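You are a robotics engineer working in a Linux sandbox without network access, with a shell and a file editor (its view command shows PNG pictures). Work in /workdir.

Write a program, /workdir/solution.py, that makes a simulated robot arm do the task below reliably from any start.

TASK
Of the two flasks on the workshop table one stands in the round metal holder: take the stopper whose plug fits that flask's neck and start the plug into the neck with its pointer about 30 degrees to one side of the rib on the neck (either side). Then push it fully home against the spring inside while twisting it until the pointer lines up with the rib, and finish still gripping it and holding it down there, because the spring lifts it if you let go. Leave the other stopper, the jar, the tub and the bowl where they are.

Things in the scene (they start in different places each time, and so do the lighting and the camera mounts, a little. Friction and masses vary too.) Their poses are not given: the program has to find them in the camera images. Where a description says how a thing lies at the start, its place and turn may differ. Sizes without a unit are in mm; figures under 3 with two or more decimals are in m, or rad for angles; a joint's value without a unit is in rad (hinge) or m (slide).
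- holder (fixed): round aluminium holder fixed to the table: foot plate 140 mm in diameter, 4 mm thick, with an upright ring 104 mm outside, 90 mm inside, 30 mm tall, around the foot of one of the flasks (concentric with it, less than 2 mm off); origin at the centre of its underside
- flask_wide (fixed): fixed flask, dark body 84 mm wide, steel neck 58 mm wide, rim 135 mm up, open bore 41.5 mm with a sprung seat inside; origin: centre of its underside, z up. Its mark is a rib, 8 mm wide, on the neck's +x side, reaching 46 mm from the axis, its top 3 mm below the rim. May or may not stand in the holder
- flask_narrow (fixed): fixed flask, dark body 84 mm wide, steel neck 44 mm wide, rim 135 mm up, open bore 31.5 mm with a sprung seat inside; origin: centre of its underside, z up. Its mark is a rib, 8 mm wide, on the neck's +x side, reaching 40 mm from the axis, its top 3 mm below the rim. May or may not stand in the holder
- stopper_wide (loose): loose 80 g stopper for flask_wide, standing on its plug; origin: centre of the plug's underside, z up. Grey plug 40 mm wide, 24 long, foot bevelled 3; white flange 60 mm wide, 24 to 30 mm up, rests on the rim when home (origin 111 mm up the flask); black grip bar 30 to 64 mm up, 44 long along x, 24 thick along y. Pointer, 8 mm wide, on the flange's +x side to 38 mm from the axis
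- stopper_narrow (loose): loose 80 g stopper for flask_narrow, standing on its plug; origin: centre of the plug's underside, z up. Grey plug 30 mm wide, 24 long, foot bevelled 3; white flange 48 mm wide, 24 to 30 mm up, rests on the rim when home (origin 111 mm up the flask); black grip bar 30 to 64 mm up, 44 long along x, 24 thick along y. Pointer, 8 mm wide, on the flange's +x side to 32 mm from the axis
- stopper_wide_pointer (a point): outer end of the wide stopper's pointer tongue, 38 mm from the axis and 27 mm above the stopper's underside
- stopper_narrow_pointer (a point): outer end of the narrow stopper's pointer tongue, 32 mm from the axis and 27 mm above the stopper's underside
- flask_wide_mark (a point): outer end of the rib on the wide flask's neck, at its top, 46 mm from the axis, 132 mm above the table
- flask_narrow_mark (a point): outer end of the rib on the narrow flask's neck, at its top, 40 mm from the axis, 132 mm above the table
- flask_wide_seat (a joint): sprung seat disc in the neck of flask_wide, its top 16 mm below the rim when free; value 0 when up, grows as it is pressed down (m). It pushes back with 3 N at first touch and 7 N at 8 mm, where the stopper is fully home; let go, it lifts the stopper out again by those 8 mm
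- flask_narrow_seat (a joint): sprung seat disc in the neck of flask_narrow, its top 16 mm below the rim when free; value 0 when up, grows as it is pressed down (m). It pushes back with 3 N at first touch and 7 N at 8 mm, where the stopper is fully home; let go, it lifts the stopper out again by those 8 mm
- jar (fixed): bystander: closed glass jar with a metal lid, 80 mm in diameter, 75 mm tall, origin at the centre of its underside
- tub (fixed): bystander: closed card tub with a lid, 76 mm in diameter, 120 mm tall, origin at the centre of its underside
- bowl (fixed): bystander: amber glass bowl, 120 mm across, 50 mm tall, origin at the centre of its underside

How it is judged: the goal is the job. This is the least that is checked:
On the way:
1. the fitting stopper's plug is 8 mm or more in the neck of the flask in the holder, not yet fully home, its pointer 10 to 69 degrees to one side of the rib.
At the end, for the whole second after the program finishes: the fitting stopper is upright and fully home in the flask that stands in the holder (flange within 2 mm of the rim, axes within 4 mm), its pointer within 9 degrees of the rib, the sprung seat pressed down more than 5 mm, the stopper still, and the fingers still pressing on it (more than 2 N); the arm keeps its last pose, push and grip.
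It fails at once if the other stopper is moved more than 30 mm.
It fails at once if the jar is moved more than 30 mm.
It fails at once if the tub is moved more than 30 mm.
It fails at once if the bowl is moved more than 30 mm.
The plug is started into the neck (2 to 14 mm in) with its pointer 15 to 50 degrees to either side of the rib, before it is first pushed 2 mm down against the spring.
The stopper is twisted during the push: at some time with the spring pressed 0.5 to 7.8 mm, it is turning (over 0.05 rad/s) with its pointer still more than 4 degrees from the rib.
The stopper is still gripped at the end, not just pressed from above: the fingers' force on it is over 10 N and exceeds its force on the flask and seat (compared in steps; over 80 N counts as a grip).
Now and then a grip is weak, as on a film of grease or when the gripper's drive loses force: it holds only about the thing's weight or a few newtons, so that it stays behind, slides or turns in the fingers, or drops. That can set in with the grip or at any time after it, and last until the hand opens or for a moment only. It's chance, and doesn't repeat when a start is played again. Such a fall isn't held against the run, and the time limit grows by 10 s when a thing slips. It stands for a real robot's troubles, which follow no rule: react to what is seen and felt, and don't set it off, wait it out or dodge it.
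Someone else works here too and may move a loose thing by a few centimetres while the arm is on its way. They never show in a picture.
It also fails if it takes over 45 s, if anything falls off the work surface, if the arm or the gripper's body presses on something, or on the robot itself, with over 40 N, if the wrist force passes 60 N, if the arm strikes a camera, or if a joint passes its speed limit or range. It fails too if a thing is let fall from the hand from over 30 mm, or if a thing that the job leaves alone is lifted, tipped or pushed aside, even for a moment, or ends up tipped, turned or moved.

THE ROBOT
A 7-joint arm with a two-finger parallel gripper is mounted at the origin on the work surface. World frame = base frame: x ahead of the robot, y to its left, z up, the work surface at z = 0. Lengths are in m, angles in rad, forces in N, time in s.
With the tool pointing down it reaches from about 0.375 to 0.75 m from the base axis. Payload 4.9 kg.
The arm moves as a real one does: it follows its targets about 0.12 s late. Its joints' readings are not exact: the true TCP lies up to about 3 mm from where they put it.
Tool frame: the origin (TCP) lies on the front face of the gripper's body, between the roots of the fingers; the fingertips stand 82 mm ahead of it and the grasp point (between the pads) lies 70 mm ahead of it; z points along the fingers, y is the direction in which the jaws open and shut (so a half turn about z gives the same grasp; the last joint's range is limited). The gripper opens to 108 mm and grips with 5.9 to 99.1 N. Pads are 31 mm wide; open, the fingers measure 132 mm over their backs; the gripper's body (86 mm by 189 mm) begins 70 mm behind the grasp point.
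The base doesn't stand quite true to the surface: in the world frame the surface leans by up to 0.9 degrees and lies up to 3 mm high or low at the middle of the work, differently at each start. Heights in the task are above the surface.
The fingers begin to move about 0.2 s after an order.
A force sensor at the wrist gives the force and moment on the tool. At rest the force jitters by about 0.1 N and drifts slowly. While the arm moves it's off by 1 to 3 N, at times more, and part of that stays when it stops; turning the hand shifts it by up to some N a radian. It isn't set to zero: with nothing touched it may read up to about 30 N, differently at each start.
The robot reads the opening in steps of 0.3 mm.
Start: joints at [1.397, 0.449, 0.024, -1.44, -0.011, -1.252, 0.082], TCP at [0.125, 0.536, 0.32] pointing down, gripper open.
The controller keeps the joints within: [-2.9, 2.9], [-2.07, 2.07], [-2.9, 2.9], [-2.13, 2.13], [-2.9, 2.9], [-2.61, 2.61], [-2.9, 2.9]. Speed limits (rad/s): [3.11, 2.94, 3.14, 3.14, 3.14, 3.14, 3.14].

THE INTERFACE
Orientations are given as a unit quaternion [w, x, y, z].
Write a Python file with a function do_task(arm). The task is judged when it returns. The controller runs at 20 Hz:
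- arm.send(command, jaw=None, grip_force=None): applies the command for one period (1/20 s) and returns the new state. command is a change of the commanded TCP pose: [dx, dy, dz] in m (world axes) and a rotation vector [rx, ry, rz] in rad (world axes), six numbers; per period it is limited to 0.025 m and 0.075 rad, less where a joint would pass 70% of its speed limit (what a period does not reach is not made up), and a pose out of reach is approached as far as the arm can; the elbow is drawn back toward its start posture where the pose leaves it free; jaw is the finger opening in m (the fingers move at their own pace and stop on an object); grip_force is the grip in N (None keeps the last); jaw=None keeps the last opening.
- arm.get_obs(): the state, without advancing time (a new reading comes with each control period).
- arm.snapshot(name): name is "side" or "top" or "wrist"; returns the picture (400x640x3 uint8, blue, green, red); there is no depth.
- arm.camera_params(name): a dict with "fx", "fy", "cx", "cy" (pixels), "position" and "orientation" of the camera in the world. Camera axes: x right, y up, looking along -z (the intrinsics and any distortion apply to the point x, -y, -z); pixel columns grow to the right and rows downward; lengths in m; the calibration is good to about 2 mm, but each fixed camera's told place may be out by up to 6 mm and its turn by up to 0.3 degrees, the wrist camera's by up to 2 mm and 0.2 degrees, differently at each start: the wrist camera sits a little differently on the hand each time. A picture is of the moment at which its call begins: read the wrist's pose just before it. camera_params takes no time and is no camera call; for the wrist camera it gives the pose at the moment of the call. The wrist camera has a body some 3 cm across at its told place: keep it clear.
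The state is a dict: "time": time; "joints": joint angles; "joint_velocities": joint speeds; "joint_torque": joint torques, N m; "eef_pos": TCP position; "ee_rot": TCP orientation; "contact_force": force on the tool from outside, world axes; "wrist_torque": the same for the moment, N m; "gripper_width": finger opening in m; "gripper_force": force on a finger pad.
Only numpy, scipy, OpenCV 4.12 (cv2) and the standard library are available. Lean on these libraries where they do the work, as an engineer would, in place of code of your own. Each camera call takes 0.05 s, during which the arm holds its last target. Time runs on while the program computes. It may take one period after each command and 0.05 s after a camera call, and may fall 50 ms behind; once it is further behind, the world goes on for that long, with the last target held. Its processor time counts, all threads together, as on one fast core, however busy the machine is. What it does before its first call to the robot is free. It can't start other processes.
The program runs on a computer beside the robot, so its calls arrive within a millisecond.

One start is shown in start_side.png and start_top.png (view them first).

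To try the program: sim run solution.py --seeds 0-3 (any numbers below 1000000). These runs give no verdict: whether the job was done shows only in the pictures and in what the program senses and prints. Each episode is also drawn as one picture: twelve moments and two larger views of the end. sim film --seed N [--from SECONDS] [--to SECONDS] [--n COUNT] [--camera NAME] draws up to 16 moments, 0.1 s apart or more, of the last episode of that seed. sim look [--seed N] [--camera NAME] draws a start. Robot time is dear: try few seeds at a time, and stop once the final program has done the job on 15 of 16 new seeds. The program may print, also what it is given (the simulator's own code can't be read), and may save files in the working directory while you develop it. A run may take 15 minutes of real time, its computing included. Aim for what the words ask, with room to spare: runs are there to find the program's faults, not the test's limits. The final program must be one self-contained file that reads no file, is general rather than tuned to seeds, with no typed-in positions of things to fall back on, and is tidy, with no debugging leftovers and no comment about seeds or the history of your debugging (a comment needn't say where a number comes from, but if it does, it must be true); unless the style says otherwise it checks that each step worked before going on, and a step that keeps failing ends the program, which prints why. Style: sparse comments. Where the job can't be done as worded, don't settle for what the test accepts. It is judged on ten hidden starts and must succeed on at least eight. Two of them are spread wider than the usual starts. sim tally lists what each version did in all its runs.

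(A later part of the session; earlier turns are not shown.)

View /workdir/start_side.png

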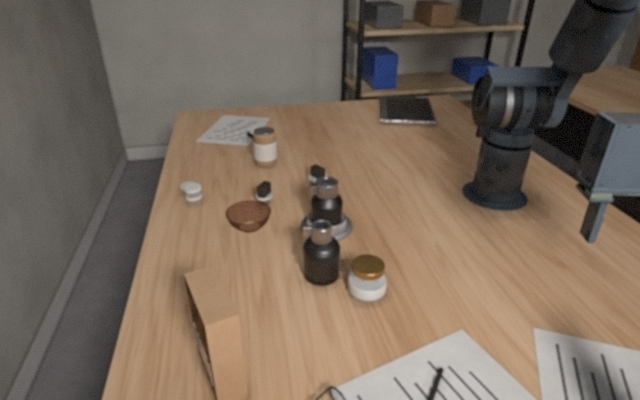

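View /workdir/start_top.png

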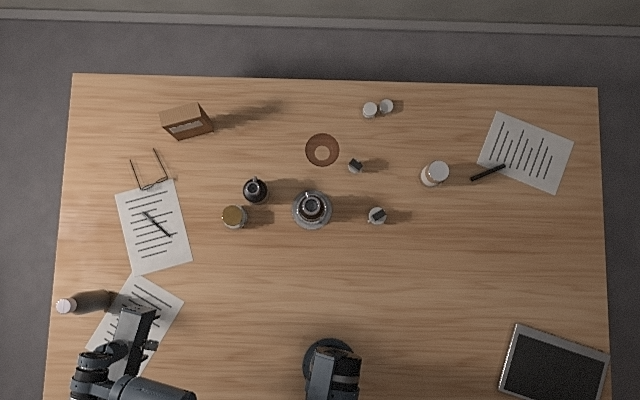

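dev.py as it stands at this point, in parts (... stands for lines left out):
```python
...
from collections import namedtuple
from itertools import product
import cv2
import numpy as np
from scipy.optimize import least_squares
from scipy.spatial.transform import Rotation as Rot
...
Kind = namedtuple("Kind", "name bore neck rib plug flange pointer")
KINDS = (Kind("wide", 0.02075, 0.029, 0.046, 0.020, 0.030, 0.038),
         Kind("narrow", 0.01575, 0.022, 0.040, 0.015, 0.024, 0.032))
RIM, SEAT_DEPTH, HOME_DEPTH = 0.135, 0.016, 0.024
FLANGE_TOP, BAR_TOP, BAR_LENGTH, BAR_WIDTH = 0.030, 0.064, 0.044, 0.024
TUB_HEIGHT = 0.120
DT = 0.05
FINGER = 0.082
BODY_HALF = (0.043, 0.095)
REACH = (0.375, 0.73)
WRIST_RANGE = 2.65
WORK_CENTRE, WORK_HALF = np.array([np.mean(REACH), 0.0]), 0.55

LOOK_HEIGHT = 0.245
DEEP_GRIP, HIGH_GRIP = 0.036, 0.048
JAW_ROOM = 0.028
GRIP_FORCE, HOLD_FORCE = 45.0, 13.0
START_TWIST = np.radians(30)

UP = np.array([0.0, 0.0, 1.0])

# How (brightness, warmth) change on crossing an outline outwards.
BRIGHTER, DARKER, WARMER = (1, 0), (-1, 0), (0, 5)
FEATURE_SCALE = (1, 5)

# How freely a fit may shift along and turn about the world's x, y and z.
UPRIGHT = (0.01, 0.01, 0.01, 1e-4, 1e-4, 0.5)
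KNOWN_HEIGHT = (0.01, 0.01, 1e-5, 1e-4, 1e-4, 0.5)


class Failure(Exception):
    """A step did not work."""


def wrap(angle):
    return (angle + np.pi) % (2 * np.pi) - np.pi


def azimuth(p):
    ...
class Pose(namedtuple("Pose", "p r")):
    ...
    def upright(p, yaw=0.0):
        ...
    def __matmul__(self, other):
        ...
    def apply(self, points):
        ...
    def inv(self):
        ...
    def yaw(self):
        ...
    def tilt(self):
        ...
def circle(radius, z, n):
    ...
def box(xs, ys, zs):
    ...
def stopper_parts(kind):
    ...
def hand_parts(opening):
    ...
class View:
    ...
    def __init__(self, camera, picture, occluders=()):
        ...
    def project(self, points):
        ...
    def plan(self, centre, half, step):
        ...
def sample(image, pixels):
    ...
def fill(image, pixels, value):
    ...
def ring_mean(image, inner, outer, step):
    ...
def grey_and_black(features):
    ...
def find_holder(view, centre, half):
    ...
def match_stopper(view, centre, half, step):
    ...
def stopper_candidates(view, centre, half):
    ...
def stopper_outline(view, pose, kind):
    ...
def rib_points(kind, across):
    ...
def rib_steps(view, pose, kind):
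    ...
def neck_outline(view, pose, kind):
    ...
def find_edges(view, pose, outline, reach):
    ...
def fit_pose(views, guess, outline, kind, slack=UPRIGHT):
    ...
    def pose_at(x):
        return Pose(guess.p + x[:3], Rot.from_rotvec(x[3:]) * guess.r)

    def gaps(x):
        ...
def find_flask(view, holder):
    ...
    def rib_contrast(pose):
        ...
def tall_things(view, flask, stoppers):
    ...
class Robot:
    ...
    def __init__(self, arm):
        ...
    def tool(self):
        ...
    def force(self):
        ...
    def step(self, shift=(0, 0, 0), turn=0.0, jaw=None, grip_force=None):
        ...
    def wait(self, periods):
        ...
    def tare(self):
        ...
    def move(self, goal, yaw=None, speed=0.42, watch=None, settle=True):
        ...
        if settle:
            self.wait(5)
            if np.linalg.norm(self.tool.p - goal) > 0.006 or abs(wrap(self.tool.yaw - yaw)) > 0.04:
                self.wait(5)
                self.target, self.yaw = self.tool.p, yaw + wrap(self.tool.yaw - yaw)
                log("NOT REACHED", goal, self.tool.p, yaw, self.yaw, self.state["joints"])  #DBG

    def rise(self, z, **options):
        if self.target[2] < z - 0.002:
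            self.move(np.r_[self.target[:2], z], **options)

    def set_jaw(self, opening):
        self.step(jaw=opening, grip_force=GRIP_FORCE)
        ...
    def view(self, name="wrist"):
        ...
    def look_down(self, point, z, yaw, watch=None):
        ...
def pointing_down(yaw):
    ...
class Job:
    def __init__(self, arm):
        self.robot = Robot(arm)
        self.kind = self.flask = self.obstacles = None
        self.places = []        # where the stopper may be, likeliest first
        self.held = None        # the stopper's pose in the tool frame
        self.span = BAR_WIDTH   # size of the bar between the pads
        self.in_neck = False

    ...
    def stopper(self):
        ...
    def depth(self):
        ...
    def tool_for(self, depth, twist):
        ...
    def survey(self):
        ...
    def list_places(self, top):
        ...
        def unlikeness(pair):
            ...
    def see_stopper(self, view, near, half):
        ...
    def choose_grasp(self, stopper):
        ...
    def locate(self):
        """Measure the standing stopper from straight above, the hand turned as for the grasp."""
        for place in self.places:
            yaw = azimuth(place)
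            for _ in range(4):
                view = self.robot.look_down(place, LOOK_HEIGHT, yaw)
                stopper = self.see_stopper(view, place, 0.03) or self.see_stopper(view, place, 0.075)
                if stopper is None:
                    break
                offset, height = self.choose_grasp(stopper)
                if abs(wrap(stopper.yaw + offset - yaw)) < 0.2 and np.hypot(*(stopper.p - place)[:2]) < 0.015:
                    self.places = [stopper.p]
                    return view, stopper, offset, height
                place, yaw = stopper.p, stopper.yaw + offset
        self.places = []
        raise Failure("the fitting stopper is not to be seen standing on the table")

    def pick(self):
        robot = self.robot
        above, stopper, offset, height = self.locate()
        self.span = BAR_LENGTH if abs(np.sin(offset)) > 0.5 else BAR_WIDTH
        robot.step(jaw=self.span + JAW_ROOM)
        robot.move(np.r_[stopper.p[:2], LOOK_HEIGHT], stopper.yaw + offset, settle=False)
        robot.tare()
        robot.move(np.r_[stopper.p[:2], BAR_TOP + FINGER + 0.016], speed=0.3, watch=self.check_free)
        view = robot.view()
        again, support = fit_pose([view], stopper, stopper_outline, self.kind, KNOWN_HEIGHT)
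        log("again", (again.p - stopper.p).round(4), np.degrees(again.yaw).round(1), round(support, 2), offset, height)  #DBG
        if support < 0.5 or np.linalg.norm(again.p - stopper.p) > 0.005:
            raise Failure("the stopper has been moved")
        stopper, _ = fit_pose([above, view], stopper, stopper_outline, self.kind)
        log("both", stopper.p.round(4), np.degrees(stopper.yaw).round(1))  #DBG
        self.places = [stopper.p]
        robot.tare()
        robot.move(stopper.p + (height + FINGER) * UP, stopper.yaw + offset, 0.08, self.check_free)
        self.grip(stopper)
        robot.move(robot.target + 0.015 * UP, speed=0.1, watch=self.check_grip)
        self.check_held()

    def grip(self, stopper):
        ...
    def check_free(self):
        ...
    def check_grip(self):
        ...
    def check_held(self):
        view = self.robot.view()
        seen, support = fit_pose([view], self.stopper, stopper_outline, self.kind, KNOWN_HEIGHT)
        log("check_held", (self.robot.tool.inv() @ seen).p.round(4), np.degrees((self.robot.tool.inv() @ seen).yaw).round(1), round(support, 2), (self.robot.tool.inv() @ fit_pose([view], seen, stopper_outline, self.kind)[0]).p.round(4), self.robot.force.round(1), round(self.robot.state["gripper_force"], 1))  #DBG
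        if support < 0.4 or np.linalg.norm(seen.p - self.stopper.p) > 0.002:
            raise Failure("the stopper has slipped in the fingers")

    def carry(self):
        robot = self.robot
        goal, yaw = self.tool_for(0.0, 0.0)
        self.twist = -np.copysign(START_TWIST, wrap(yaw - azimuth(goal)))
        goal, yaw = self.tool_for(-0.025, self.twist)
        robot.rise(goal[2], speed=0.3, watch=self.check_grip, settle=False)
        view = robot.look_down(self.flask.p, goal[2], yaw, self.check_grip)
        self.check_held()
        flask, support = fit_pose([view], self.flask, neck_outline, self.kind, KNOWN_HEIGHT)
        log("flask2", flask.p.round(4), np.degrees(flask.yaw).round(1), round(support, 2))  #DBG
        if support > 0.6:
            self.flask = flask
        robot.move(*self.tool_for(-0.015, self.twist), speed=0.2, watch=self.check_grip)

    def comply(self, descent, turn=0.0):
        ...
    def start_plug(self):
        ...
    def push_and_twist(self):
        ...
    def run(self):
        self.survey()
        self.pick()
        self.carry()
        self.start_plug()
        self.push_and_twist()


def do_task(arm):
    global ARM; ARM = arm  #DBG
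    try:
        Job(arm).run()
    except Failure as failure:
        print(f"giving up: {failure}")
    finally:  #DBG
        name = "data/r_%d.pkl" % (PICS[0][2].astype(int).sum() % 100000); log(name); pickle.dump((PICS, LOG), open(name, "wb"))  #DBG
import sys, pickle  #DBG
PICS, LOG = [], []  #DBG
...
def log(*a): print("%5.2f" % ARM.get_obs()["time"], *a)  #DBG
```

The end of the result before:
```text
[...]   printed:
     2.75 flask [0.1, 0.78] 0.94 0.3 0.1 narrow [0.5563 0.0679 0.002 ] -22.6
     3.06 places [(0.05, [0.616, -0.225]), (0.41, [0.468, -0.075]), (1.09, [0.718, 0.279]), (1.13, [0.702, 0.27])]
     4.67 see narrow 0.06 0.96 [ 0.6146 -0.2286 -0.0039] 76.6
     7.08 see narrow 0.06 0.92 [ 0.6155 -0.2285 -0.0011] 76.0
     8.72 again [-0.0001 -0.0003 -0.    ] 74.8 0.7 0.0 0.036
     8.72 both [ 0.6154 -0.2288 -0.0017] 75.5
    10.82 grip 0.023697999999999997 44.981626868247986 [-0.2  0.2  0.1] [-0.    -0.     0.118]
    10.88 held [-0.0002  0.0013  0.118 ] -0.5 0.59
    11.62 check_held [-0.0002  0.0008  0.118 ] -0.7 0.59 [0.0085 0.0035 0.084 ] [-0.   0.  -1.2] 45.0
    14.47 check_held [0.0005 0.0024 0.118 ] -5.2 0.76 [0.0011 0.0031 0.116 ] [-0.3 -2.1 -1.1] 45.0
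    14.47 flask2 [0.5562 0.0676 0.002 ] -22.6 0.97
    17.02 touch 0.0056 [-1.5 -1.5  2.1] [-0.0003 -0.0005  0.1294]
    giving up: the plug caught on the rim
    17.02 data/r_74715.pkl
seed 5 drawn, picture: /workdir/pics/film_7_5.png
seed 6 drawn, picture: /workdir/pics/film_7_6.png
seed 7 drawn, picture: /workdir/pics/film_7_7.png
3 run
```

```bash
cd /workdir; cat > t2.py <<'E'
import pickle,sys,cv2,numpy as np
np.set_printoptions(precision=2,suppress=True,linewidth=200)
rows=[]
for f in sys.argv[1:]:
    P,L=pickle.load(open(f'data/r_{f}.pkl','rb'))
    ims=[cv2.resize(p[2][160:280,235:355],None,fx=4,fy=4,interpolation=cv2.INTER_CUBIC) for p in P if p[0] in('grip','check_held')]
    rows.append(np.hstack((ims+[ims[0]*0]*4)[:4]))
    print(f)
    i0=[i for i,l in enumerate(L) if l[0]=='start_plug'][0]
    for l in L[i0::3]: print(l[0][:6],round(l[1]['time'],2),(l[1]['eef_pos']-L[i0][2])*1e3,(l[2]-L[i0][2])*1e3,l[4],l[1]['wrist_torque']-L[i0][1]['wrist_torque'])
cv2.imwrite('m.png',np.vstack(rows))
E
python3 t2.py 61576 2383 74715
```

View /workdir/m.png

```text
61576
start_ 16.95 [-0.06  0.03  1.71] [0. 0. 0.] [ 2.93  1.69 -0.68] [0. 0. 0.]
start_ 17.1 [0.03 0.22 0.12] [ 0.07 -0.05 -3.  ] [ 3.15  1.62 -0.86] [-0.02  0.01  0.01]
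start_ 17.25 [ 0.28  0.1  -3.13] [-0.03 -0.17 -6.  ] [ 3.4   1.73 -0.49] [-0.02  0.   -0.  ]
start_ 17.4 [ 0.03 -0.13 -6.37] [-0.12 -0.18 -9.  ] [ 2.71  1.85 -0.62] [-0.03 -0.    0.  ]
wait 17.55 [-0.1  -0.17 -9.15] [ -0.12  -0.17 -10.  ] [ 2.9   1.56 -0.85] [-0.03  0.   -0.  ]
comply 17.7 [ -0.42  -0.27 -10.1 ] [ -0.12  -0.17 -11.4 ] [-0.16 -0.09 -0.3 ] [-0.03  0.02  0.  ]
comply 17.85 [ -0.09  -0.18 -11.5 ] [ -0.12  -0.17 -13.5 ] [-0.17 -0.26 -0.1 ] [-0.04  0.    0.  ]
comply 18.0 [  0.16  -0.09 -13.5 ] [ -0.12  -0.17 -15.6 ] [ 0.21  0.06 -0.15] [-0.03 -0.01 -0.  ]
comply 18.15 [  0.    -0.14 -15.74] [ -0.12  -0.17 -17.7 ] [-0.19 -0.23  0.27] [-0.05 -0.   -0.  ]
comply 18.3 [  0.06  -0.45 -17.79] [ -0.12  -0.17 -19.8 ] [ 0.17 -1.02  0.17] [-0.31 -0.11  0.  ]
comply 18.45 [  0.06  -0.46 -19.92] [ -0.12  -0.17 -21.9 ] [ 0.86 -1.72  0.45] [-0.44 -0.18  0.01]
comply 18.6 [  0.06  -0.45 -22.02] [ -0.09  -0.22 -24.  ] [ 1.37 -1.89  0.48] [-0.53 -0.24  0.  ]
comply 18.75 [  0.06  -0.45 -24.13] [ -0.05  -0.28 -26.1 ] [ 1.28 -2.33  0.34] [-0.59 -0.28  0.  ]
comply 18.9 [  0.05  -0.45 -25.92] [ -0.01  -0.36 -27.  ] [ 1.24 -2.21  0.49] [-0.61 -0.31 -0.  ]
comply 19.05 [  0.08  -0.45 -26.83] [  0.04  -0.44 -27.9 ] [ 1.09 -2.24  0.44] [-0.6  -0.28  0.01]
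comply 19.2 [  0.08  -0.46 -27.62] [  0.07  -0.52 -28.75] [ 0.59 -2.03  3.6 ] [-0.52 -0.15  0.02]
comply 19.35 [ -0.    -0.53 -28.5 ] [  0.1   -0.58 -29.5 ] [ 1.81 -1.68  3.8 ] [-0.46 -0.39  0.01]
comply 19.5 [ -0.14  -0.73 -29.38] [  0.13  -0.63 -30.25] [ 0.57 -2.11  3.61] [-0.49 -0.17  0.01]
comply 19.65 [ -0.17  -0.82 -30.19] [  0.16  -0.69 -31.  ] [ 0.52 -1.72  4.03] [-0.52 -0.12 -0.02]
comply 19.8 [ -0.17  -0.78 -30.93] [  0.17  -0.74 -31.75] [ 0.86 -1.69  4.91] [-0.48 -0.05 -0.06]
comply 19.95 [ -0.34  -0.93 -31.71] [  0.18  -0.8  -32.5 ] [-0.47 -3.32  4.78] [-0.56  0.15 -0.09]
comply 20.1 [ -0.34  -1.04 -32.47] [  0.14  -0.96 -33.25] [-1.05 -3.32  5.57] [-0.56  0.12 -0.12]
comply 20.25 [ -0.27  -1.06 -33.16] [  0.1   -1.11 -34.  ] [-0.28 -2.58  5.86] [-0.44  0.06 -0.15]
comply 20.4 [ -0.24  -1.05 -33.82] [  0.09  -1.21 -34.65] [-0.74 -2.65  6.34] [-0.42  0.21 -0.17]
comply 20.55 [ -0.23  -1.05 -34.06] [  0.02  -1.34 -35.1 ] [-1.67 -3.94  6.94] [-0.75  0.37 -0.18]
comply 20.7 [ -0.23  -1.09 -34.7 ] [ -0.06  -1.56 -35.55] [-1.14 -3.77  6.93] [-0.63  0.27 -0.17]
comply 20.85 [ -0.23  -1.13 -35.33] [ -0.13  -1.75 -36.  ] [-1.45 -3.15  9.39] [-0.49  0.29 -0.18]
wait 21.0 [ -0.23  -1.16 -35.38] [ -0.15  -1.8  -36.15] [-3.23 -2.71 15.36] [-0.29  0.61 -0.14]
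wait 21.15 [ -0.24  -1.17 -35.38] [ -0.15  -1.8  -36.15] [-3.23 -2.86 15.43] [-0.31  0.6  -0.15]
wait 21.3 [ -0.24  -1.17 -35.38] [ -0.15  -1.8  -36.15] [-3.14 -2.78 15.34] [-0.3   0.61 -0.14]
wait 21.45 [ -0.24  -1.17 -35.38] [ -0.15  -1.8  -36.15] [-3.08 -2.92 15.3 ] [-0.31  0.6  -0.15]
wait 21.6 [ -0.23  -1.17 -35.38] [ -0.15  -1.8  -36.15] [-3.34 -2.81 15.55] [-0.3   0.6  -0.15]
wait 21.75 [ -0.23  -1.17 -35.38] [ -0.15  -1.8  -36.15] [-3.15 -2.81 15.55] [-0.3   0.6  -0.15]
wait 21.9 [ -0.23  -1.17 -35.38] [ -0.15  -1.8  -36.15] [-3.09 -2.87 15.35] [-0.3   0.6  -0.15]
2383
start_ 15.99 [0.09 0.57 1.07] [0. 0. 0.] [ 3.62 -3.33 -1.27] [0. 0. 0.]
start_ 16.14 [-0.14  0.32 -0.45] [ 0.03 -0.22 -3.  ] [ 3.34 -3.54 -1.11] [-0.02  0.02  0.  ]
start_ 16.29 [-0.03 -0.11 -3.33] [ 0.09 -0.27 -6.  ] [ 3.41 -3.88 -1.54] [-0.02  0.02  0.01]
start_ 16.44 [ 0.12 -0.21 -6.  ] [ 0.08 -0.17 -9.  ] [ 3.62 -3.26 -1.05] [-0.02  0.02 -0.  ]
wait 16.59 [ 0.06 -0.14 -9.09] [  0.07  -0.14 -10.  ] [ 3.73 -3.37 -1.86] [-0.    0.01 -0.  ]
comply 16.74 [  0.12  -0.1  -10.41] [  0.07  -0.14 -11.4 ] [ 0.02 -0.08  0.41] [-0.02  0.01  0.01]
comply 16.89 [  0.1   -0.14 -12.26] [  0.07  -0.14 -13.5 ] [0.04 0.32 0.48] [-0.01  0.02  0.01]
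comply 17.04 [  0.1   -0.14 -14.17] [  0.07  -0.14 -15.6 ] [-0.34 -0.25  0.07] [-0.01  0.01  0.01]
comply 17.19 [  0.11  -0.13 -16.  ] [  0.07  -0.14 -17.7 ] [-0.23  0.12  0.14] [-0.01  0.02 -0.  ]
comply 17.34 [  0.15  -0.12 -17.78] [  0.07  -0.14 -19.8 ] [-0.21  0.34  0.4 ] [-0.02 -0.06  0.  ]
comply 17.49 [  0.27  -0.13 -19.94] [  0.07  -0.14 -21.9 ] [1.07 0.3  0.31] [-0.02 -0.17  0.  ]
comply 17.64 [  0.3   -0.12 -22.25] [  0.07  -0.14 -24.  ] [0.7  0.25 0.36] [ 0.   -0.28 -0.  ]
comply 17.79 [  0.3   -0.11 -24.4 ] [  0.07  -0.14 -26.1 ] [1.43 0.29 0.6 ] [ 0.02 -0.37  0.  ]
comply 17.94 [  0.3   -0.1  -26.18] [  0.08  -0.14 -27.  ] [1.8  0.13 0.48] [ 0.05 -0.49  0.  ]
comply 18.09 [  0.31  -0.1  -27.14] [  0.12  -0.13 -27.9 ] [2.02 0.42 0.7 ] [ 0.05 -0.54 -0.  ]
comply 18.24 [  0.32  -0.1  -28.02] [  0.18  -0.12 -28.8 ] [2.06 0.43 0.72] [ 0.06 -0.59 -0.01]
comply 18.39 [  0.35  -0.09 -28.86] [  0.25  -0.11 -29.7 ] [2.25 0.55 3.58] [ 0.09 -0.51  0.  ]
comply 18.54 [  0.37  -0.1  -29.53] [  0.29  -0.1  -30.45] [1.67 0.37 3.6 ] [-0.03 -0.42  0.01]
comply 18.69 [  0.44  -0.23 -30.53] [  0.31  -0.1  -31.2 ] [2.1  0.84 4.53] [ 0.19 -0.43  0.02]
comply 18.84 [  0.47  -0.35 -31.51] [  0.41  -0.04 -31.95] [2.38 1.61 5.18] [ 0.29 -0.64  0.02]
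comply 18.99 [  0.5   -0.43 -32.26] [  0.48  -0.   -32.7 ] [2.16 0.6  5.34] [ 0.19 -0.54  0.01]
comply 19.14 [  0.55  -0.44 -33.01] [  0.53   0.02 -33.45] [1.37 0.29 5.11] [ 0.17 -0.51  0.01]
comply 19.29 [  0.66  -0.39 -33.72] [  0.54   0.02 -34.2 ] [1.84 0.51 5.49] [ 0.2  -0.55  0.01]
comply 19.44 [  0.7   -0.38 -34.43] [  0.59   0.02 -34.95] [ 2.14 -0.33  6.48] [ 0.21 -0.52  0.02]
comply 19.59 [  0.69  -0.32 -35.1 ] [  0.62   0.02 -35.7 ] [ 1.13 -0.31  6.67] [ 0.18 -0.27  0.02]
comply 19.74 [  0.69  -0.24 -35.71] [  0.62   0.01 -36.15] [ 0.71 -1.95  6.76] [-0.21 -0.23  0.02]
comply 19.89 [  0.77  -0.21 -36.74] [  0.65  -0.04 -36.6 ] [ 0.32 -1.58 11.89] [-0.15 -0.04  0.  ]
comply 20.04 [  0.78  -0.22 -36.75] [  0.65  -0.05 -37.05] [-0.22 -1.44 13.17] [-0.17  0.13  0.01]
wait 20.19 [  0.78  -0.23 -36.76] [  0.65  -0.05 -37.05] [-0.58 -1.61 14.35] [-0.19  0.25  0.  ]
wait 20.34 [  0.78  -0.24 -36.76] [  0.65  -0.05 -37.05] [-0.58 -1.44 14.51] [-0.19  0.26  0.01]
wait 20.49 [  0.79  -0.24 -36.76] [  0.65  -0.05 -37.05] [-0.51 -1.38 14.63] [-0.2   0.26  0.  ]
wait 20.64 [  0.79  -0.24 -36.76] [  0.65  -0.05 -37.05] [-0.59 -1.5  14.47] [-0.19  0.26  0.01]
wait 20.79 [  0.8   -0.24 -36.76] [  0.65  -0.05 -37.05] [-0.51 -1.52 14.44] [-0.19  0.24  0.01]
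wait 20.94 [  0.8   -0.25 -36.76] [  0.65  -0.05 -37.05] [-0.52 -1.55 14.57] [-0.2   0.24  0.01]
74715
start_ 15.57 [0.06 0.3  0.98] [0. 0. 0.] [-0.85 -2.19 -0.88] [0. 0. 0.]
start_ 15.72 [ 0.05  0.27 -0.18] [-0.04 -0.14 -3.  ] [-0.04 -2.19 -1.21] [-0.  0.  0.]
start_ 15.88 [-0.03 -0.05 -2.85] [-0.05 -0.21 -6.  ] [-0.29 -1.74 -0.81] [ 0.01 -0.01  0.  ]
start_ 16.02 [-0.03 -0.15 -6.37] [-0.04 -0.15 -9.  ] [-0.79 -1.95 -0.59] [-0.01 -0.    0.  ]
wait 16.18 [-0.08 -0.12 -9.45] [ -0.04  -0.13 -10.  ] [-0.44 -1.84 -0.94] [0.01 0.   0.  ]
comply 16.32 [  0.02  -0.1  -10.35] [ -0.04  -0.13 -11.4 ] [ 0.12 -0.25  0.08] [-0.01 -0.    0.01]
comply 16.48 [  0.02  -0.11 -11.76] [ -0.04  -0.13 -13.5 ] [ 0.2  -0.36  0.1 ] [ 0.   -0.    0.01]
comply 16.62 [ -0.    -0.11 -13.88] [ -0.04  -0.13 -15.6 ] [-0.01 -0.03  0.09] [-0.01 -0.    0.  ]
comply 16.77 [ -0.01  -0.11 -16.1 ] [ -0.04  -0.13 -17.7 ] [ 0.25 -0.12 -0.13] [ 0. -0. -0.]
comply 16.93 [ -0.01  -0.12 -18.22] [ -0.04  -0.13 -19.8 ] [-0.24 -0.03  0.24] [-0.02  0.02 -0.  ]
```

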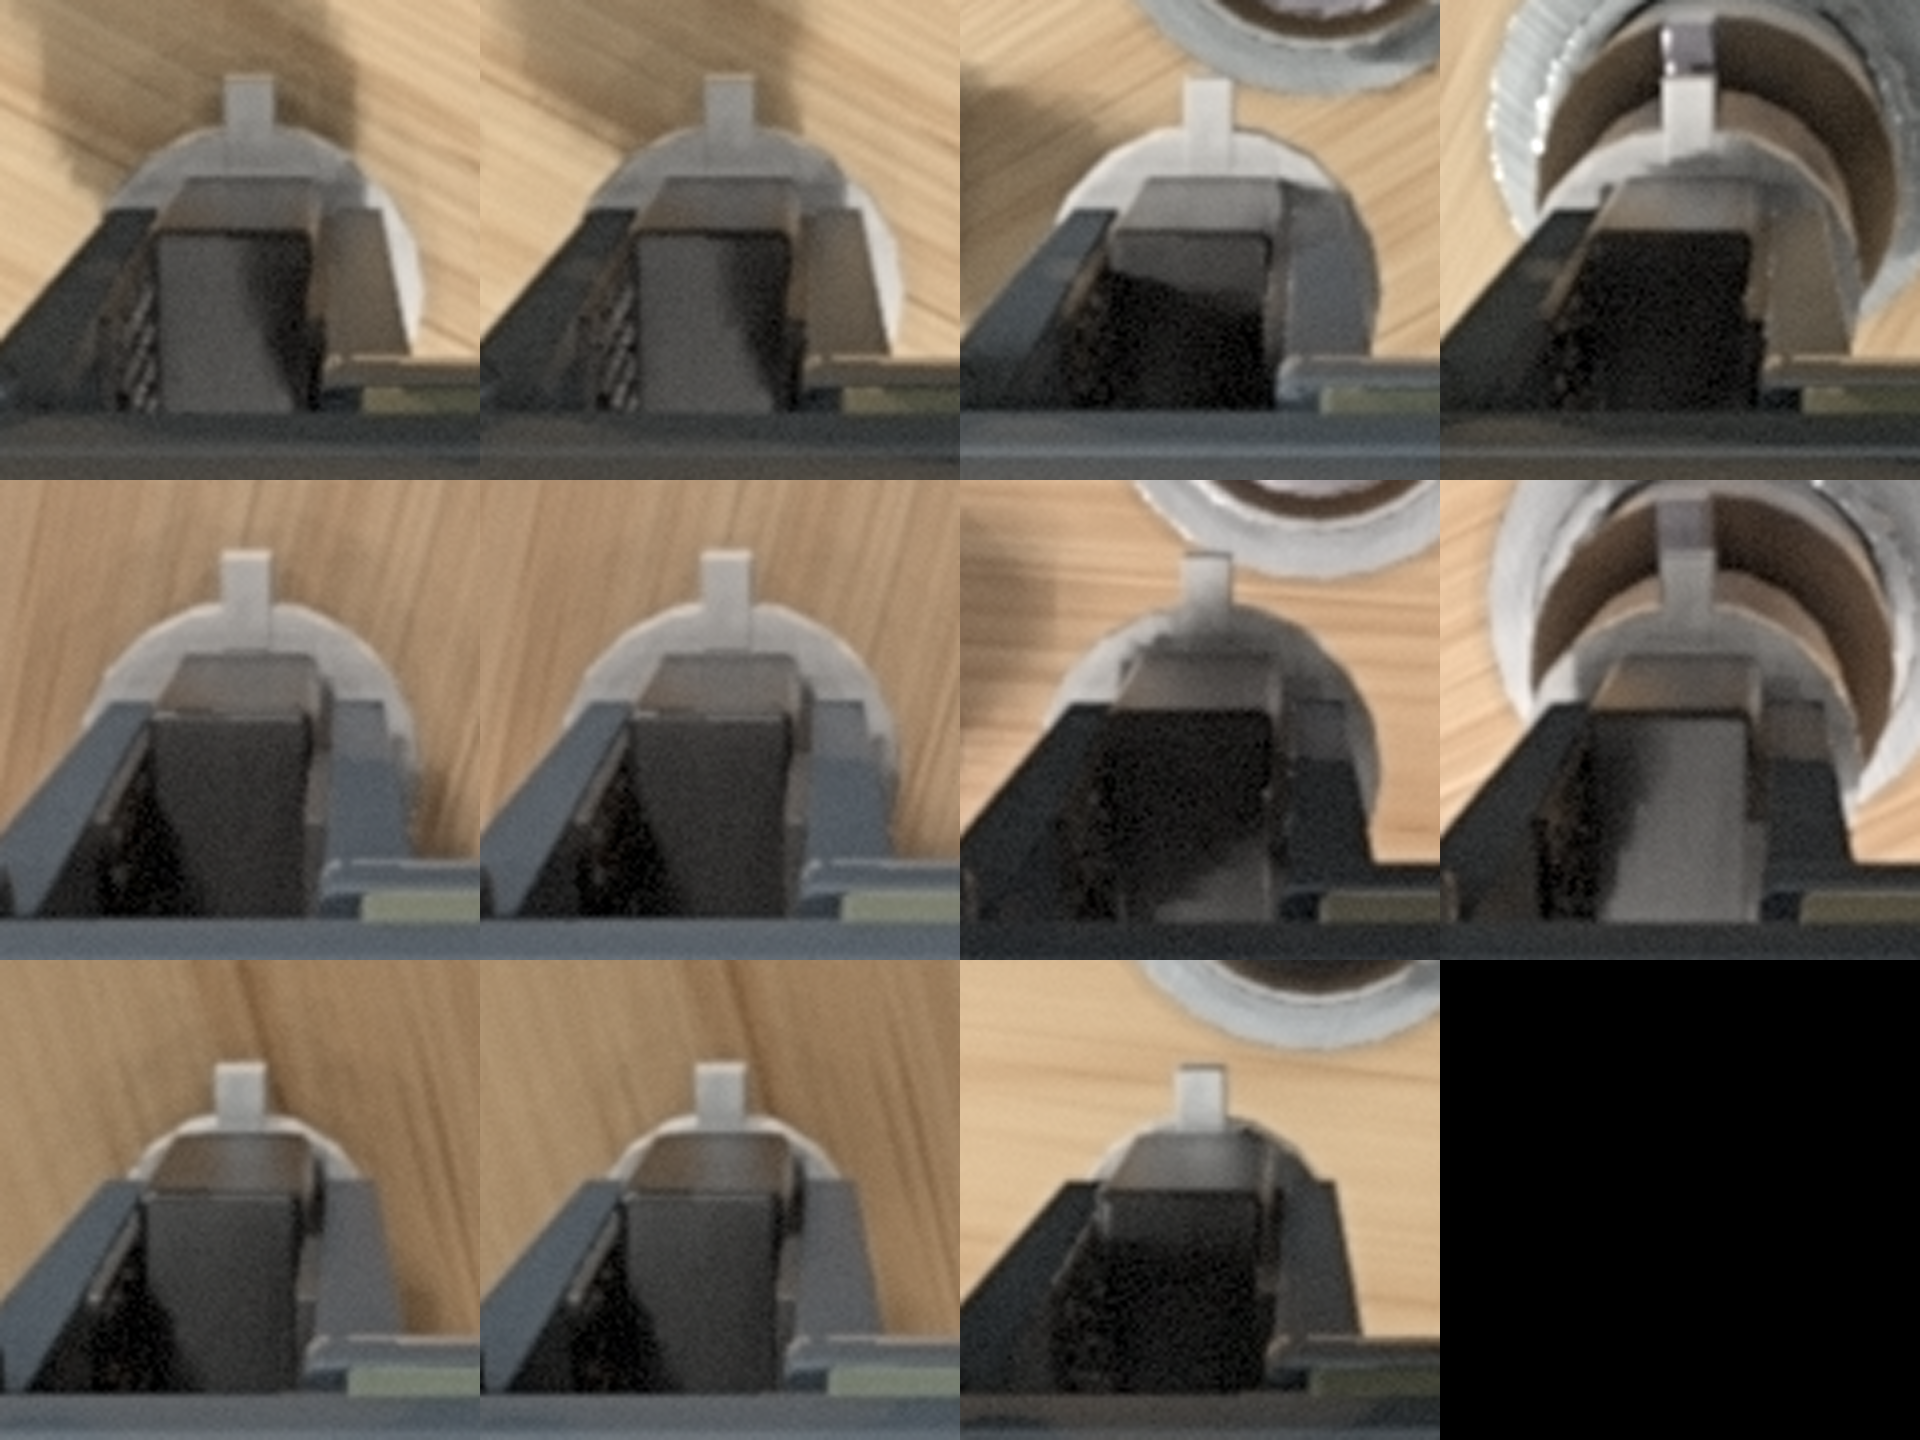

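```bash
cd /workdir; python3 - <<'E'
s=open('dev.py').read()
def rep(a,b):
    global s
    assert s.count(a)==1,a
    s=s.replace(a,b)
def between(a,b,new):
    global s
    i=s.index(a); j=s.index(b,i); s=s[:i]+new+s[j:]
rep("return Pose(guess.p + x[:3], Rot.from_rotvec(x[3:]) * guess.r)","return guess @ Pose(x[:3], Rot.from_rotvec(x[3:]))")
rep("turn about the world's x, y and z.","turn about the thing's own x, y and z.")
rep("KNOWN_HEIGHT = (0.01, 0.01, 1e-5, 1e-4, 1e-4, 0.5)\n","""KNOWN_HEIGHT = (0.01, 0.01, 1e-5, 1e-4, 1e-4, 0.5)
SHIFT_XY = (0.01, 0.01, 1e-5, 1e-4, 1e-4, 1e-4)
SHIFT_X = (0.01, 1e-5, 1e-5, 1e-4, 1e-4, 1e-4)
SHIFT_Y = (1e-5, 0.01, 1e-5, 1e-4, 1e-4, 1e-4)
""")
rep("    def rise(self","""    def halt(self):
        \"\"\"Take back the part of the command that the arm has not yet followed.\"\"\"
        lag = self.tool.p - self.target
        self.step(lag * min(1.0, 0.02 / (np.linalg.norm(lag) + 1e-9)))

    def rise(self""")
rep("""        self.in_neck = False
""","""        self.height = DEEP_GRIP
        self.twist = START_TWIST
        self.in_neck = False
        self.pick_pose = None
        self.park_pose = self.robot.target, self.robot.yaw
""")
rep("""        for place in self.places:
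""","""        if not self.places:
            self.robot.move(*self.park_pose, speed=0.48)
            self.list_places(self.robot.view("top"))
        for place in self.places:
""")
rep("above, stopper, offset, height = self.locate()","above, stopper, offset, self.height = self.locate()")
rep("offset, height)  #DBG","offset, self.height)  #DBG")
between("        robot.move(stopper.p + (height","    def carry(",'''        self.pick_pose = stopper.p + (self.height + FINGER) * UP, stopper.yaw + offset
        robot.move(*self.pick_pose, speed=0.06, watch=self.check_free)
        self.grip(stopper.p, offset)
        robot.move(robot.target + 0.015 * UP, speed=0.1, watch=self.check_grip)
        self.check_held()

    def grip(self, position, offset):
        """Close on the bar. The pads square it and centre it, so only that shift is measured."""
        robot = self.robot
        robot.set_jaw(0.0)
        stopper = Pose.upright(position, robot.tool.yaw - offset)
        log("grip", round(robot.state["gripper_width"], 4), round(robot.state["gripper_force"], 1), robot.force.round(1))  #DBG
        if not self.in_neck:
            slack = SHIFT_Y if self.span == BAR_WIDTH else SHIFT_X
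            stopper, _ = fit_pose([robot.view()], stopper, stopper_outline, self.kind, slack)
        self.held = robot.tool.inv() @ stopper
        log("held", self.held.p.round(4), np.degrees(self.held.yaw).round(1))  #DBG
        self.check_grip()

    def check_free(self):
        if np.linalg.norm(self.robot.force) > 9:
            self.robot.halt()
            raise Failure("the hand met something on its way")

    def check_grip(self):
        if abs(self.robot.state["gripper_width"] - self.span) > 0.002:
            raise Failure("the stopper's bar is not flat between the pads")

    def check_held(self):
        seen, support = fit_pose([self.robot.view()], self.stopper, stopper_outline, self.kind, SHIFT_XY)
        log("check_held", (self.robot.tool.inv() @ seen).p.round(4), round(support, 2), self.robot.force.round(1), round(self.robot.state["gripper_force"], 1))  #DBG
        if support < 0.3 or np.linalg.norm(seen.p - self.stopper.p) > 0.0027:
            raise Failure("the stopper has slipped in the fingers")

''')
between("        robot.move(*self.tool_for(-0.015","def do_task",'''        robot.move(*self.tool_for(-0.02, self.twist), speed=0.2, watch=self.check_grip)
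        goal, _ = self.tool_for(0.0, self.twist)
        for _ in range(10):
            robot.step(np.r_[0.15 * (goal - robot.tool.p)[:2], -0.001])
        robot.tare()

    def comply(self, descent, turn=0.0):
        """One period downwards, giving way to sideways forces."""
        side = self.robot.force[:2]
        size = np.linalg.norm(side)
        self.robot.step(np.r_[side / (size + 1e-9) * np.clip((size - 0.7) * 3.5e-5, 0, 3e-4), -descent], turn)

    def start_plug(self):
        """Lower the plug until it rests on something that giving way sideways does not clear."""
        robot, resting = self.robot, 0
        for _ in range(160):
            self.check_grip()
            self.in_neck = self.depth > 0.009
            resting = resting + 1 if robot.force[2] > SEAT_FORCE else 0
            if resting >= 8 and self.in_neck:
                log("touch", round(self.depth, 4), robot.force.round(1), (self.stopper.p - self.flask.p).round(4))  #DBG
                return
            if self.depth > HOME_DEPTH + 0.004 or resting > 40:
                break
            if resting:
                self.comply(0.0 if self.in_neck or robot.force[2] > 8 else 0.0002)
            else:
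                self.comply(0.0003 if self.in_neck else 0.0006)
        raise Failure("the plug did not come to rest on the seat")

    def push_and_twist(self):
        """Push against the spring, turning in step with the travel, until the flange stops on the rim."""
        robot, start = self.robot, self.depth
        aligned = robot.yaw + wrap(self.flask.yaw - self.stopper.yaw)
        twist = robot.yaw - aligned
        for _ in range(90):
            travel = self.depth - start
            stopped = robot.force[2] > HOLD_FORCE
            if stopped and travel < 0.003 and self.depth < SEAT_DEPTH:
                raise Failure("the plug is jammed")
            if stopped and abs(robot.yaw - aligned) < 1e-3:
                log("pushed", round(travel, 4))  #DBG
                return
            if travel > HOME_DEPTH - SEAT_DEPTH + 0.003:
                raise Failure("the stopper slides in the fingers")
            wanted = aligned if stopped else aligned + twist * np.clip(1 - travel / 0.0055, 0, 1)
            descent = 0.0 if stopped else 0.0002 if travel < 0.006 else 0.00012
            self.comply(descent, np.clip(wanted - robot.yaw, -0.03, 0.03))
            self.check_grip()
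        raise Failure("the stopper did not get home")

    def confirm_home(self):
        robot = self.robot
        for _ in range(14):
            self.comply(np.clip((HOLD_FORCE + 1 - robot.force[2]) * 1e-5, -1e-4, 1e-4))
        before, push = self.depth, robot.wait(6)[2]
        log("home", round(self.depth, 4), robot.force.round(1), (self.stopper.p - self.flask.p).round(4), round(robot.state["gripper_force"], 1), np.degrees(wrap(self.flask.yaw - self.stopper.yaw)).round(1)); robot.view()  #DBG
        self.check_grip()
        if robot.state["gripper_force"] < GRIP_FORCE / 2:
            raise Failure("the grip has gone weak")
        if push < HOLD_FORCE - 2.5 or abs(self.depth - before) > 0.0004 or self.depth < HOME_DEPTH - 0.006:
            raise Failure("the stopper is not held firmly on the rim")
        if abs(wrap(self.flask.yaw - self.stopper.yaw)) > np.radians(4):
            raise Failure("the pointer is not on the rib")

    def regrip_in_neck(self):
        """Let the stopper stand on the seat, take it anew and bring it back to the start of the push."""
        robot, offset = self.robot, self.held.yaw
        for _ in range(30):
            if robot.force[2] < 1.5:
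                break
            self.comply(-0.0006)
        robot.set_jaw(self.span + JAW_ROOM)
        seated = self.flask.p + (RIM - SEAT_DEPTH) * UP
        robot.move(np.r_[robot.target[:2], seated[2] + self.height + FINGER], speed=0.05, watch=self.check_free)
        try:
            self.grip(seated, offset)
        except Failure:
            self.in_neck, self.held, self.places = False, None, []
            raise
        turn = wrap(self.flask.yaw + self.twist - self.stopper.yaw)
        for _ in range(14):
            self.comply(-0.0005, turn / 14)
        robot.wait(3)

    def let_go(self):
        """Stand a stopper that is still in the hand back where it was, and clear the table."""
        robot = self.robot
        if self.held is not None and robot.state["gripper_width"] > BAR_WIDTH / 2:
            place, yaw = self.pick_pose
            if np.hypot(*(robot.target - place)[:2]) > 0.005:
                robot.rise(place[2] + RIM + 0.04, settle=False)
                robot.move(np.r_[place[:2], robot.target[2]], yaw, settle=False)
            robot.move(np.r_[place[:2], min(robot.target[2], place[2] + 0.03)], speed=0.25)
            robot.tare()
            while robot.force[2] < 3 and robot.target[2] > place[2] - 0.002:
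                robot.step(-0.0008 * UP)
        elif self.held is not None:
            self.places = [self.stopper.p * [1, 1, 0]]
        self.held = None
        robot.set_jaw(self.span + JAW_ROOM)
        robot.rise(LOOK_HEIGHT, speed=0.3, settle=False)

    def run(self):
        self.survey()
        for attempt in range(ATTEMPTS):
            try:
                if self.in_neck:
                    self.regrip_in_neck()
                else:
                    if attempt:
                        self.let_go()
                    self.pick()
                    self.carry()
                self.start_plug()
                self.push_and_twist()
                self.confirm_home()
                print("the stopper is home, lined up with the rib and held down")
                return
            except Failure as failure:
                print(f"attempt {attempt + 1}: {failure}")
                log("state", self.robot.state["gripper_width"], self.robot.state["gripper_force"], self.robot.force.round(1), self.robot.tool.p.round(3))  #DBG
                if self.held is not None and self.robot.state["gripper_width"] < self.span - 0.002:
                    self.in_neck = np.hypot(*(self.stopper.p - self.flask.p)[:2]) < 0.005
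                    self.robot.wait(6)
        raise Failure(f"{ATTEMPTS} attempts failed")


''')
rep("GRIP_FORCE, HOLD_FORCE = 45.0, 13.0","GRIP_FORCE, SEAT_FORCE, HOLD_FORCE = 45.0, 2.2, 13.0\nATTEMPTS = 6")
open('dev.py','w').write(s)
E
sim run dev.py --seeds 7-12
```

```text
seed 7: ran (24.06 s, 0.46 s of it while the program computed)
  peaks (forces smoothed over 0.04 s; joint_speed as a share of its limit): {'wrist_N': 12.49, 'joint_speed': 0.52}
  printed:
     2.75 flask [0.1, 0.78] 0.94 0.3 0.1 narrow [0.5563 0.0679 0.002 ] -22.6
     3.07 places [(0.05, [0.616, -0.225]), (0.41, [0.468, -0.075]), (1.09, [0.718, 0.279]), (1.13, [0.702, 0.27])]
     4.69 see narrow 0.06 0.96 [ 0.6146 -0.2286 -0.004 ] 76.5
     7.11 see narrow 0.06 0.97 [ 0.6155 -0.2286 -0.0009] 76.2
     8.76 again [-0.0001 -0.0002 -0.    ] 75.0 0.71 0.0 0.036
     8.76 both [ 0.6154 -0.2289 -0.0021] 75.7
    11.21 grip 0.0237 45.0 [-0.1  0.4 -0.1]
    11.26 held [-0.     0.001  0.118] -0.0
    12.01 check_held [-0.0003  0.0005  0.118 ] 0.62 [-0.2  0.1 -1.1] 45.0
    14.86 check_held [ 0.0001 -0.0002  0.118 ] 0.71 [-0.4 -2.  -1.1] 45.0
    14.86 flask2 [0.5563 0.0676 0.002 ] -22.5 0.97
    19.86 touch 0.0178 [0.2 0.5 2.9] [-0.0006 -0.0005  0.1172]
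    21.71 pushed 0.0069
    22.71 home 0.0248 [-1.1 -0.2 13.2] [-0.0015 -0.0006  0.1102] 45.0 0.1
    the stopper is home, lined up with the rib and held down
    22.76 data/r_74715.pkl
seed 8: ran (24.51 s, 0.46 s of it while the program computed)
  peaks (forces smoothed over 0.04 s; joint_speed as a share of its limit): {'wrist_N': 15.41, 'joint_speed': 0.39}; upsets: ['stopper_wide was moved 16 mm at 3.7 s']
  printed:
     2.60 flask [0.61, 0.15] 0.92 0.22 0.08 wide [ 0.5534  0.1252 -0.0008] 2.3
     2.92 places [(-0.03, [0.406, -0.135]), (0.56, [0.61, 0.366]), (0.64, [0.634, -0.144])]
     4.44 see wide 0.04 0.98 [ 0.4157 -0.1214  0.0023] -108.7
     6.76 see wide 0.03 0.98 [ 0.4155 -0.12    0.0027] -109.7
     8.41 again [ 0.0001 -0.0003 -0.    ] -109.0 0.71 0.0 0.036
     8.41 both [ 0.4156 -0.1201  0.0024] -109.3
    10.71 grip 0.0237 45.0 [-0.1 -0.1 -0.8]
    10.76 held [ 0.0001 -0.      0.1179] 0.0
    11.51 check_held [-0.0009  0.      0.1179] 0.65 [ 0.1 -0.1 -0.9] 45.0
    15.71 check_held [-0.0002 -0.0003  0.1179] 0.84 [-6.6 -3.8 -0.8] 45.0
    15.71 flask2 [ 0.5539  0.1246 -0.0008] 2.3 0.92
    20.11 touch 0.0143 [0.7 0.9 3.5] [-0.0001  0.0001  0.1207]
    22.16 pushed 0.007
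    23.16 home 0.0213 [-0.4  0.5 14.1] [0.0002 0.0005 0.1137] 45.0 0.1
    the stopper is home, lined up with the rib and held down
    23.21 data/r_16036.pkl
seed 9: ran (22.33 s, 0.48 s of it while the program computed)
  peaks (forces smoothed over 0.04 s; joint_speed as a share of its limit): {'wrist_N': 14.21, 'joint_speed': 0.35}; upsets: ['stopper_wide was moved 22 mm at 3.8 s']
  printed:
     2.55 flask [0.45, 0.11] 0.84 0.18 0.08 wide [ 0.5311  0.1253 -0.0007] 59.0
     2.88 places [(-0.1, [0.454, -0.174]), (0.71, [0.682, -0.231]), (0.74, [0.507, 0.441])]
     4.51 see wide 0.08 0.98 [ 0.4288 -0.1903  0.0031] 5.6
     5.63 see wide 0.06 0.98 [ 0.4296 -0.1904  0.0036] 6.1
     7.28 again [ 0.0003  0.0003 -0.    ] 4.1 0.76 0.0 0.036
     7.28 both [ 0.4297 -0.1903  0.0033] 5.3
     9.58 grip 0.0237 45.0 [-0.2 -0.1 -0.8]
     9.63 held [0.0001 0.0013 0.1179] -0.0
    10.38 check_held [0.0004 0.0012 0.1179] 0.63 [-0.1 -0.1 -1. ] 45.0
    13.03 check_held [0.0007 0.0017 0.1179] 0.68 [ 0.6  0.  -0.7] 45.0
    13.03 flask2 [ 0.5316  0.1251 -0.0007] 58.8 0.92
    17.58 touch 0.0151 [-0.1  0.2  3.3] [-0.0001  0.0001  0.1199]
    19.98 pushed 0.0073
    20.98 home 0.0224 [-1.4  0.4 14.7] [0.0005 0.0008 0.1126] 45.0 -0.0
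    the stopper is home, lined up with the rib and held down
    21.03 data/r_68920.pkl
seed 10: ran (22.36 s, 0.41 s of it while the program computed)
  peaks (forces smoothed over 0.04 s; joint_speed as a share of its limit): {'wrist_N': 13.98, 'joint_speed': 0.41}
  printed:
     2.60 flask [0.11, 0.71] 0.87 0.3 0.09 narrow [0.4829 0.0755 0.0019] -17.3
     2.93 places [(0.11, [0.562, -0.255]), (0.53, [0.501, -0.147]), (0.89, [0.574, 0.411])]
     4.71 see narrow 0.07 0.94 [ 0.5623 -0.2601 -0.0051] 59.8
     6.36 again [-0.0003  0.0008  0.    ] 59.9 0.69 -1.5707963267948966 0.036
     6.36 both [ 0.5622 -0.2599 -0.0035] 59.9
     8.81 grip 0.0439 45.0 [ 0.  -0.2 -0.4]
     8.86 held [-0.     -0.0002  0.1183] -90.0
     9.61 check_held [-0.0014  0.0017  0.1183] 0.63 [ 0.1  0.  -1.2] 45.0
    12.76 check_held [-0.0016  0.0001  0.1183] 0.88 [ 1.  -1.2 -0.8] 45.0
    12.76 flask2 [0.4841 0.0758 0.0019] -17.4 0.92
    18.06 touch 0.0196 [-0.2  0.1  3.2] [ 0.     -0.0003  0.1154]
    20.01 pushed 0.0071
    21.01 home 0.0267 [-0.8 -0.5 13.9] [ 0.0003 -0.0008  0.1083] 45.0 0.0
    the stopper is home, lined up with the rib and held down
    21.06 data/r_59599.pkl
seed 11: ran (34.1 s, 0.45 s of it while the program computed)
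  peaks (forces smoothed over 0.04 s; joint_speed as a share of its limit): {'wrist_N': 16.01, 'joint_speed': 0.39}
  printed:
     2.20 flask [0.5, 0.13] 0.95 0.27 0.06 wide [ 0.4757  0.2202 -0.0057] -65.1
     2.53 places [(-0.07, [0.352, -0.273]), (0.43, [0.7, 0.333]), (0.51, [0.7, 0.33]), (0.59, [0.594, -0.237])]
     4.75 see wide 0.04 0.99 [ 0.3553 -0.2753 -0.0029] -167.6
     7.80 see wide 0.03 1.0 [ 0.3585 -0.2719 -0.0035] -168.0
     9.45 again [ 0.0006 -0.0004  0.    ] -169.8 0.71 0.0 0.036
     9.45 both [ 0.3587 -0.272  -0.0021] -168.4
    11.90 grip 0.0237 44.9 [ 0.1 -0.4  0.1]
    11.95 held [0.0001 0.0012 0.1185] -0.0
    12.70 check_held [-0.0007  0.0023  0.1185] 0.71 [-0.3  0.1 -1.2] 44.9
    16.75 check_held [-0.0006 -0.0001  0.1185] 0.68 [-2.7  0.3 -1. ] 16.5
    16.75 flask2 [ 0.4743  0.2215 -0.0057] -65.7 0.99
    21.20 touch 0.0146 [0.6 0.7 2.4] [-0.0002 -0.0002  0.1204]
    attempt 1: the stopper slides in the fingers
    24.85 state 0.023986999999999998 16.492264466069173 [-0.6 -0.5  5.9] [0.475 0.223 0.222]
    27.30 grip 0.0237 45.0 [0.4 0.4 0.3]
    27.30 held [0.0011 0.002  0.1185] -0.0
    29.60 touch 0.017 [-0.4 -0.   3.6] [ 0.0008 -0.0007  0.118 ]
    31.75 pushed 0.0071
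    32.75 home 0.0241 [-0.5 -0.5 14.2] [0.0003 0.0002 0.1109] 45.0 0.1
    the stopper is home, lined up with the rib and held down
    32.80 data/r_73729.pkl
seed 12: stopped at 55.00 s: out of time (55.0 s, 0.73 s of it while the program computed)
  peaks (forces smoothed over 0.04 s; joint_speed as a share of its limit): {'wrist_N': 29.27, 'joint_speed': 0.41}
  printed:
     2.00 flask [0.1, 0.82] 0.96 0.27 0.09 narrow [ 0.4174  0.2507 -0.0008] 3.7
     2.35 places [(0.07, [0.676, -0.162]), (0.44, [0.514, -0.138]), (1.11, [0.604, 0.465]), (1.12, [0.612, 0.489])]
     4.62 see narrow 0.08 1.0 [ 0.6759 -0.1703  0.0033] 164.8
     6.93 see narrow 0.07 0.97 [ 0.6741 -0.17    0.0027] 164.5
     8.58 again [ 0.001   0.0007 -0.    ] 165.2 0.85 1.5707963267948966 0.036
     8.58 both [ 0.6746 -0.1699  0.0044] 164.9
    10.83 grip 0.0439 44.9 [ 0.3 -0.1 -0.3]
    10.88 held [0.     0.0018 0.1183] 90.0
    11.63 check_held [-0.0013  0.0021  0.1183] 0.64 [-0.  -0.1 -0.6] 12.5
    16.33 check_held [-0.0014  0.0041  0.1183] 0.61 [-2.  -0.4 -0.5] 12.5
    attempt 1: the stopper has slipped in the fingers
    16.33 state 0.043927999999999995 12.462864071130753 [-2.  -0.4 -0.5] [0.368 0.195 0.278]
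    27.49 see narrow 0.08 0.97 [ 0.6744 -0.1703  0.0027] 165.3
    29.79 see narrow 0.07 0.99 [ 0.6726 -0.1696  0.0033] 165.0
    31.44 again [ 0.0007  0.0003 -0.    ] 165.0 0.86 1.5707963267948966 0.036
    31.44 both [ 0.673  -0.1696  0.0041] 165.1
    33.69 grip 0.0439 44.8 [ 0.2  0.1 -0.9]
    33.74 held [0.     0.0017 0.1182] 90.0
    34.49 check_held [-0.0013  0.0019  0.1182] 0.63 [ 0.  -0.1 -0.7] 44.8
    39.19 check_held [-0.0016  0.0042  0.1182] 0.61 [-2.  -0.2 -0.4] 44.8
    attempt 2: the stopper has slipped in the fingers
    39.19 state 0.043927999999999995 44.83743667602539 [-2.  -0.2 -0.4] [0.368 0.195 0.278]
    50.37 see narrow 0.08 0.99 [ 0.6735 -0.1702  0.0022] 165.5
    52.68 see narrow 0.07 0.98 [ 0.6718 -0.1696  0.0033] 165.4
    54.33 again [ 0.0007  0.0004 -0.    ] 165.4 0.84 1.5707963267948966 0.036
    54.33 both [ 0.6721 -0.1696  0.0042] 165.4
seed 7 drawn, picture: /workdir/pics/film_13_7.png
seed 8 drawn, picture: /workdir/pics/film_13_8.png
seed 9 drawn, picture: /workdir/pics/film_13_9.png
seed 10 drawn, picture: /workdir/pics/film_13_10.png
seed 11 drawn, picture: /workdir/pics/film_13_11.png
seed 12 drawn, picture: /workdir/pics/film_13_12.png
6 run
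```

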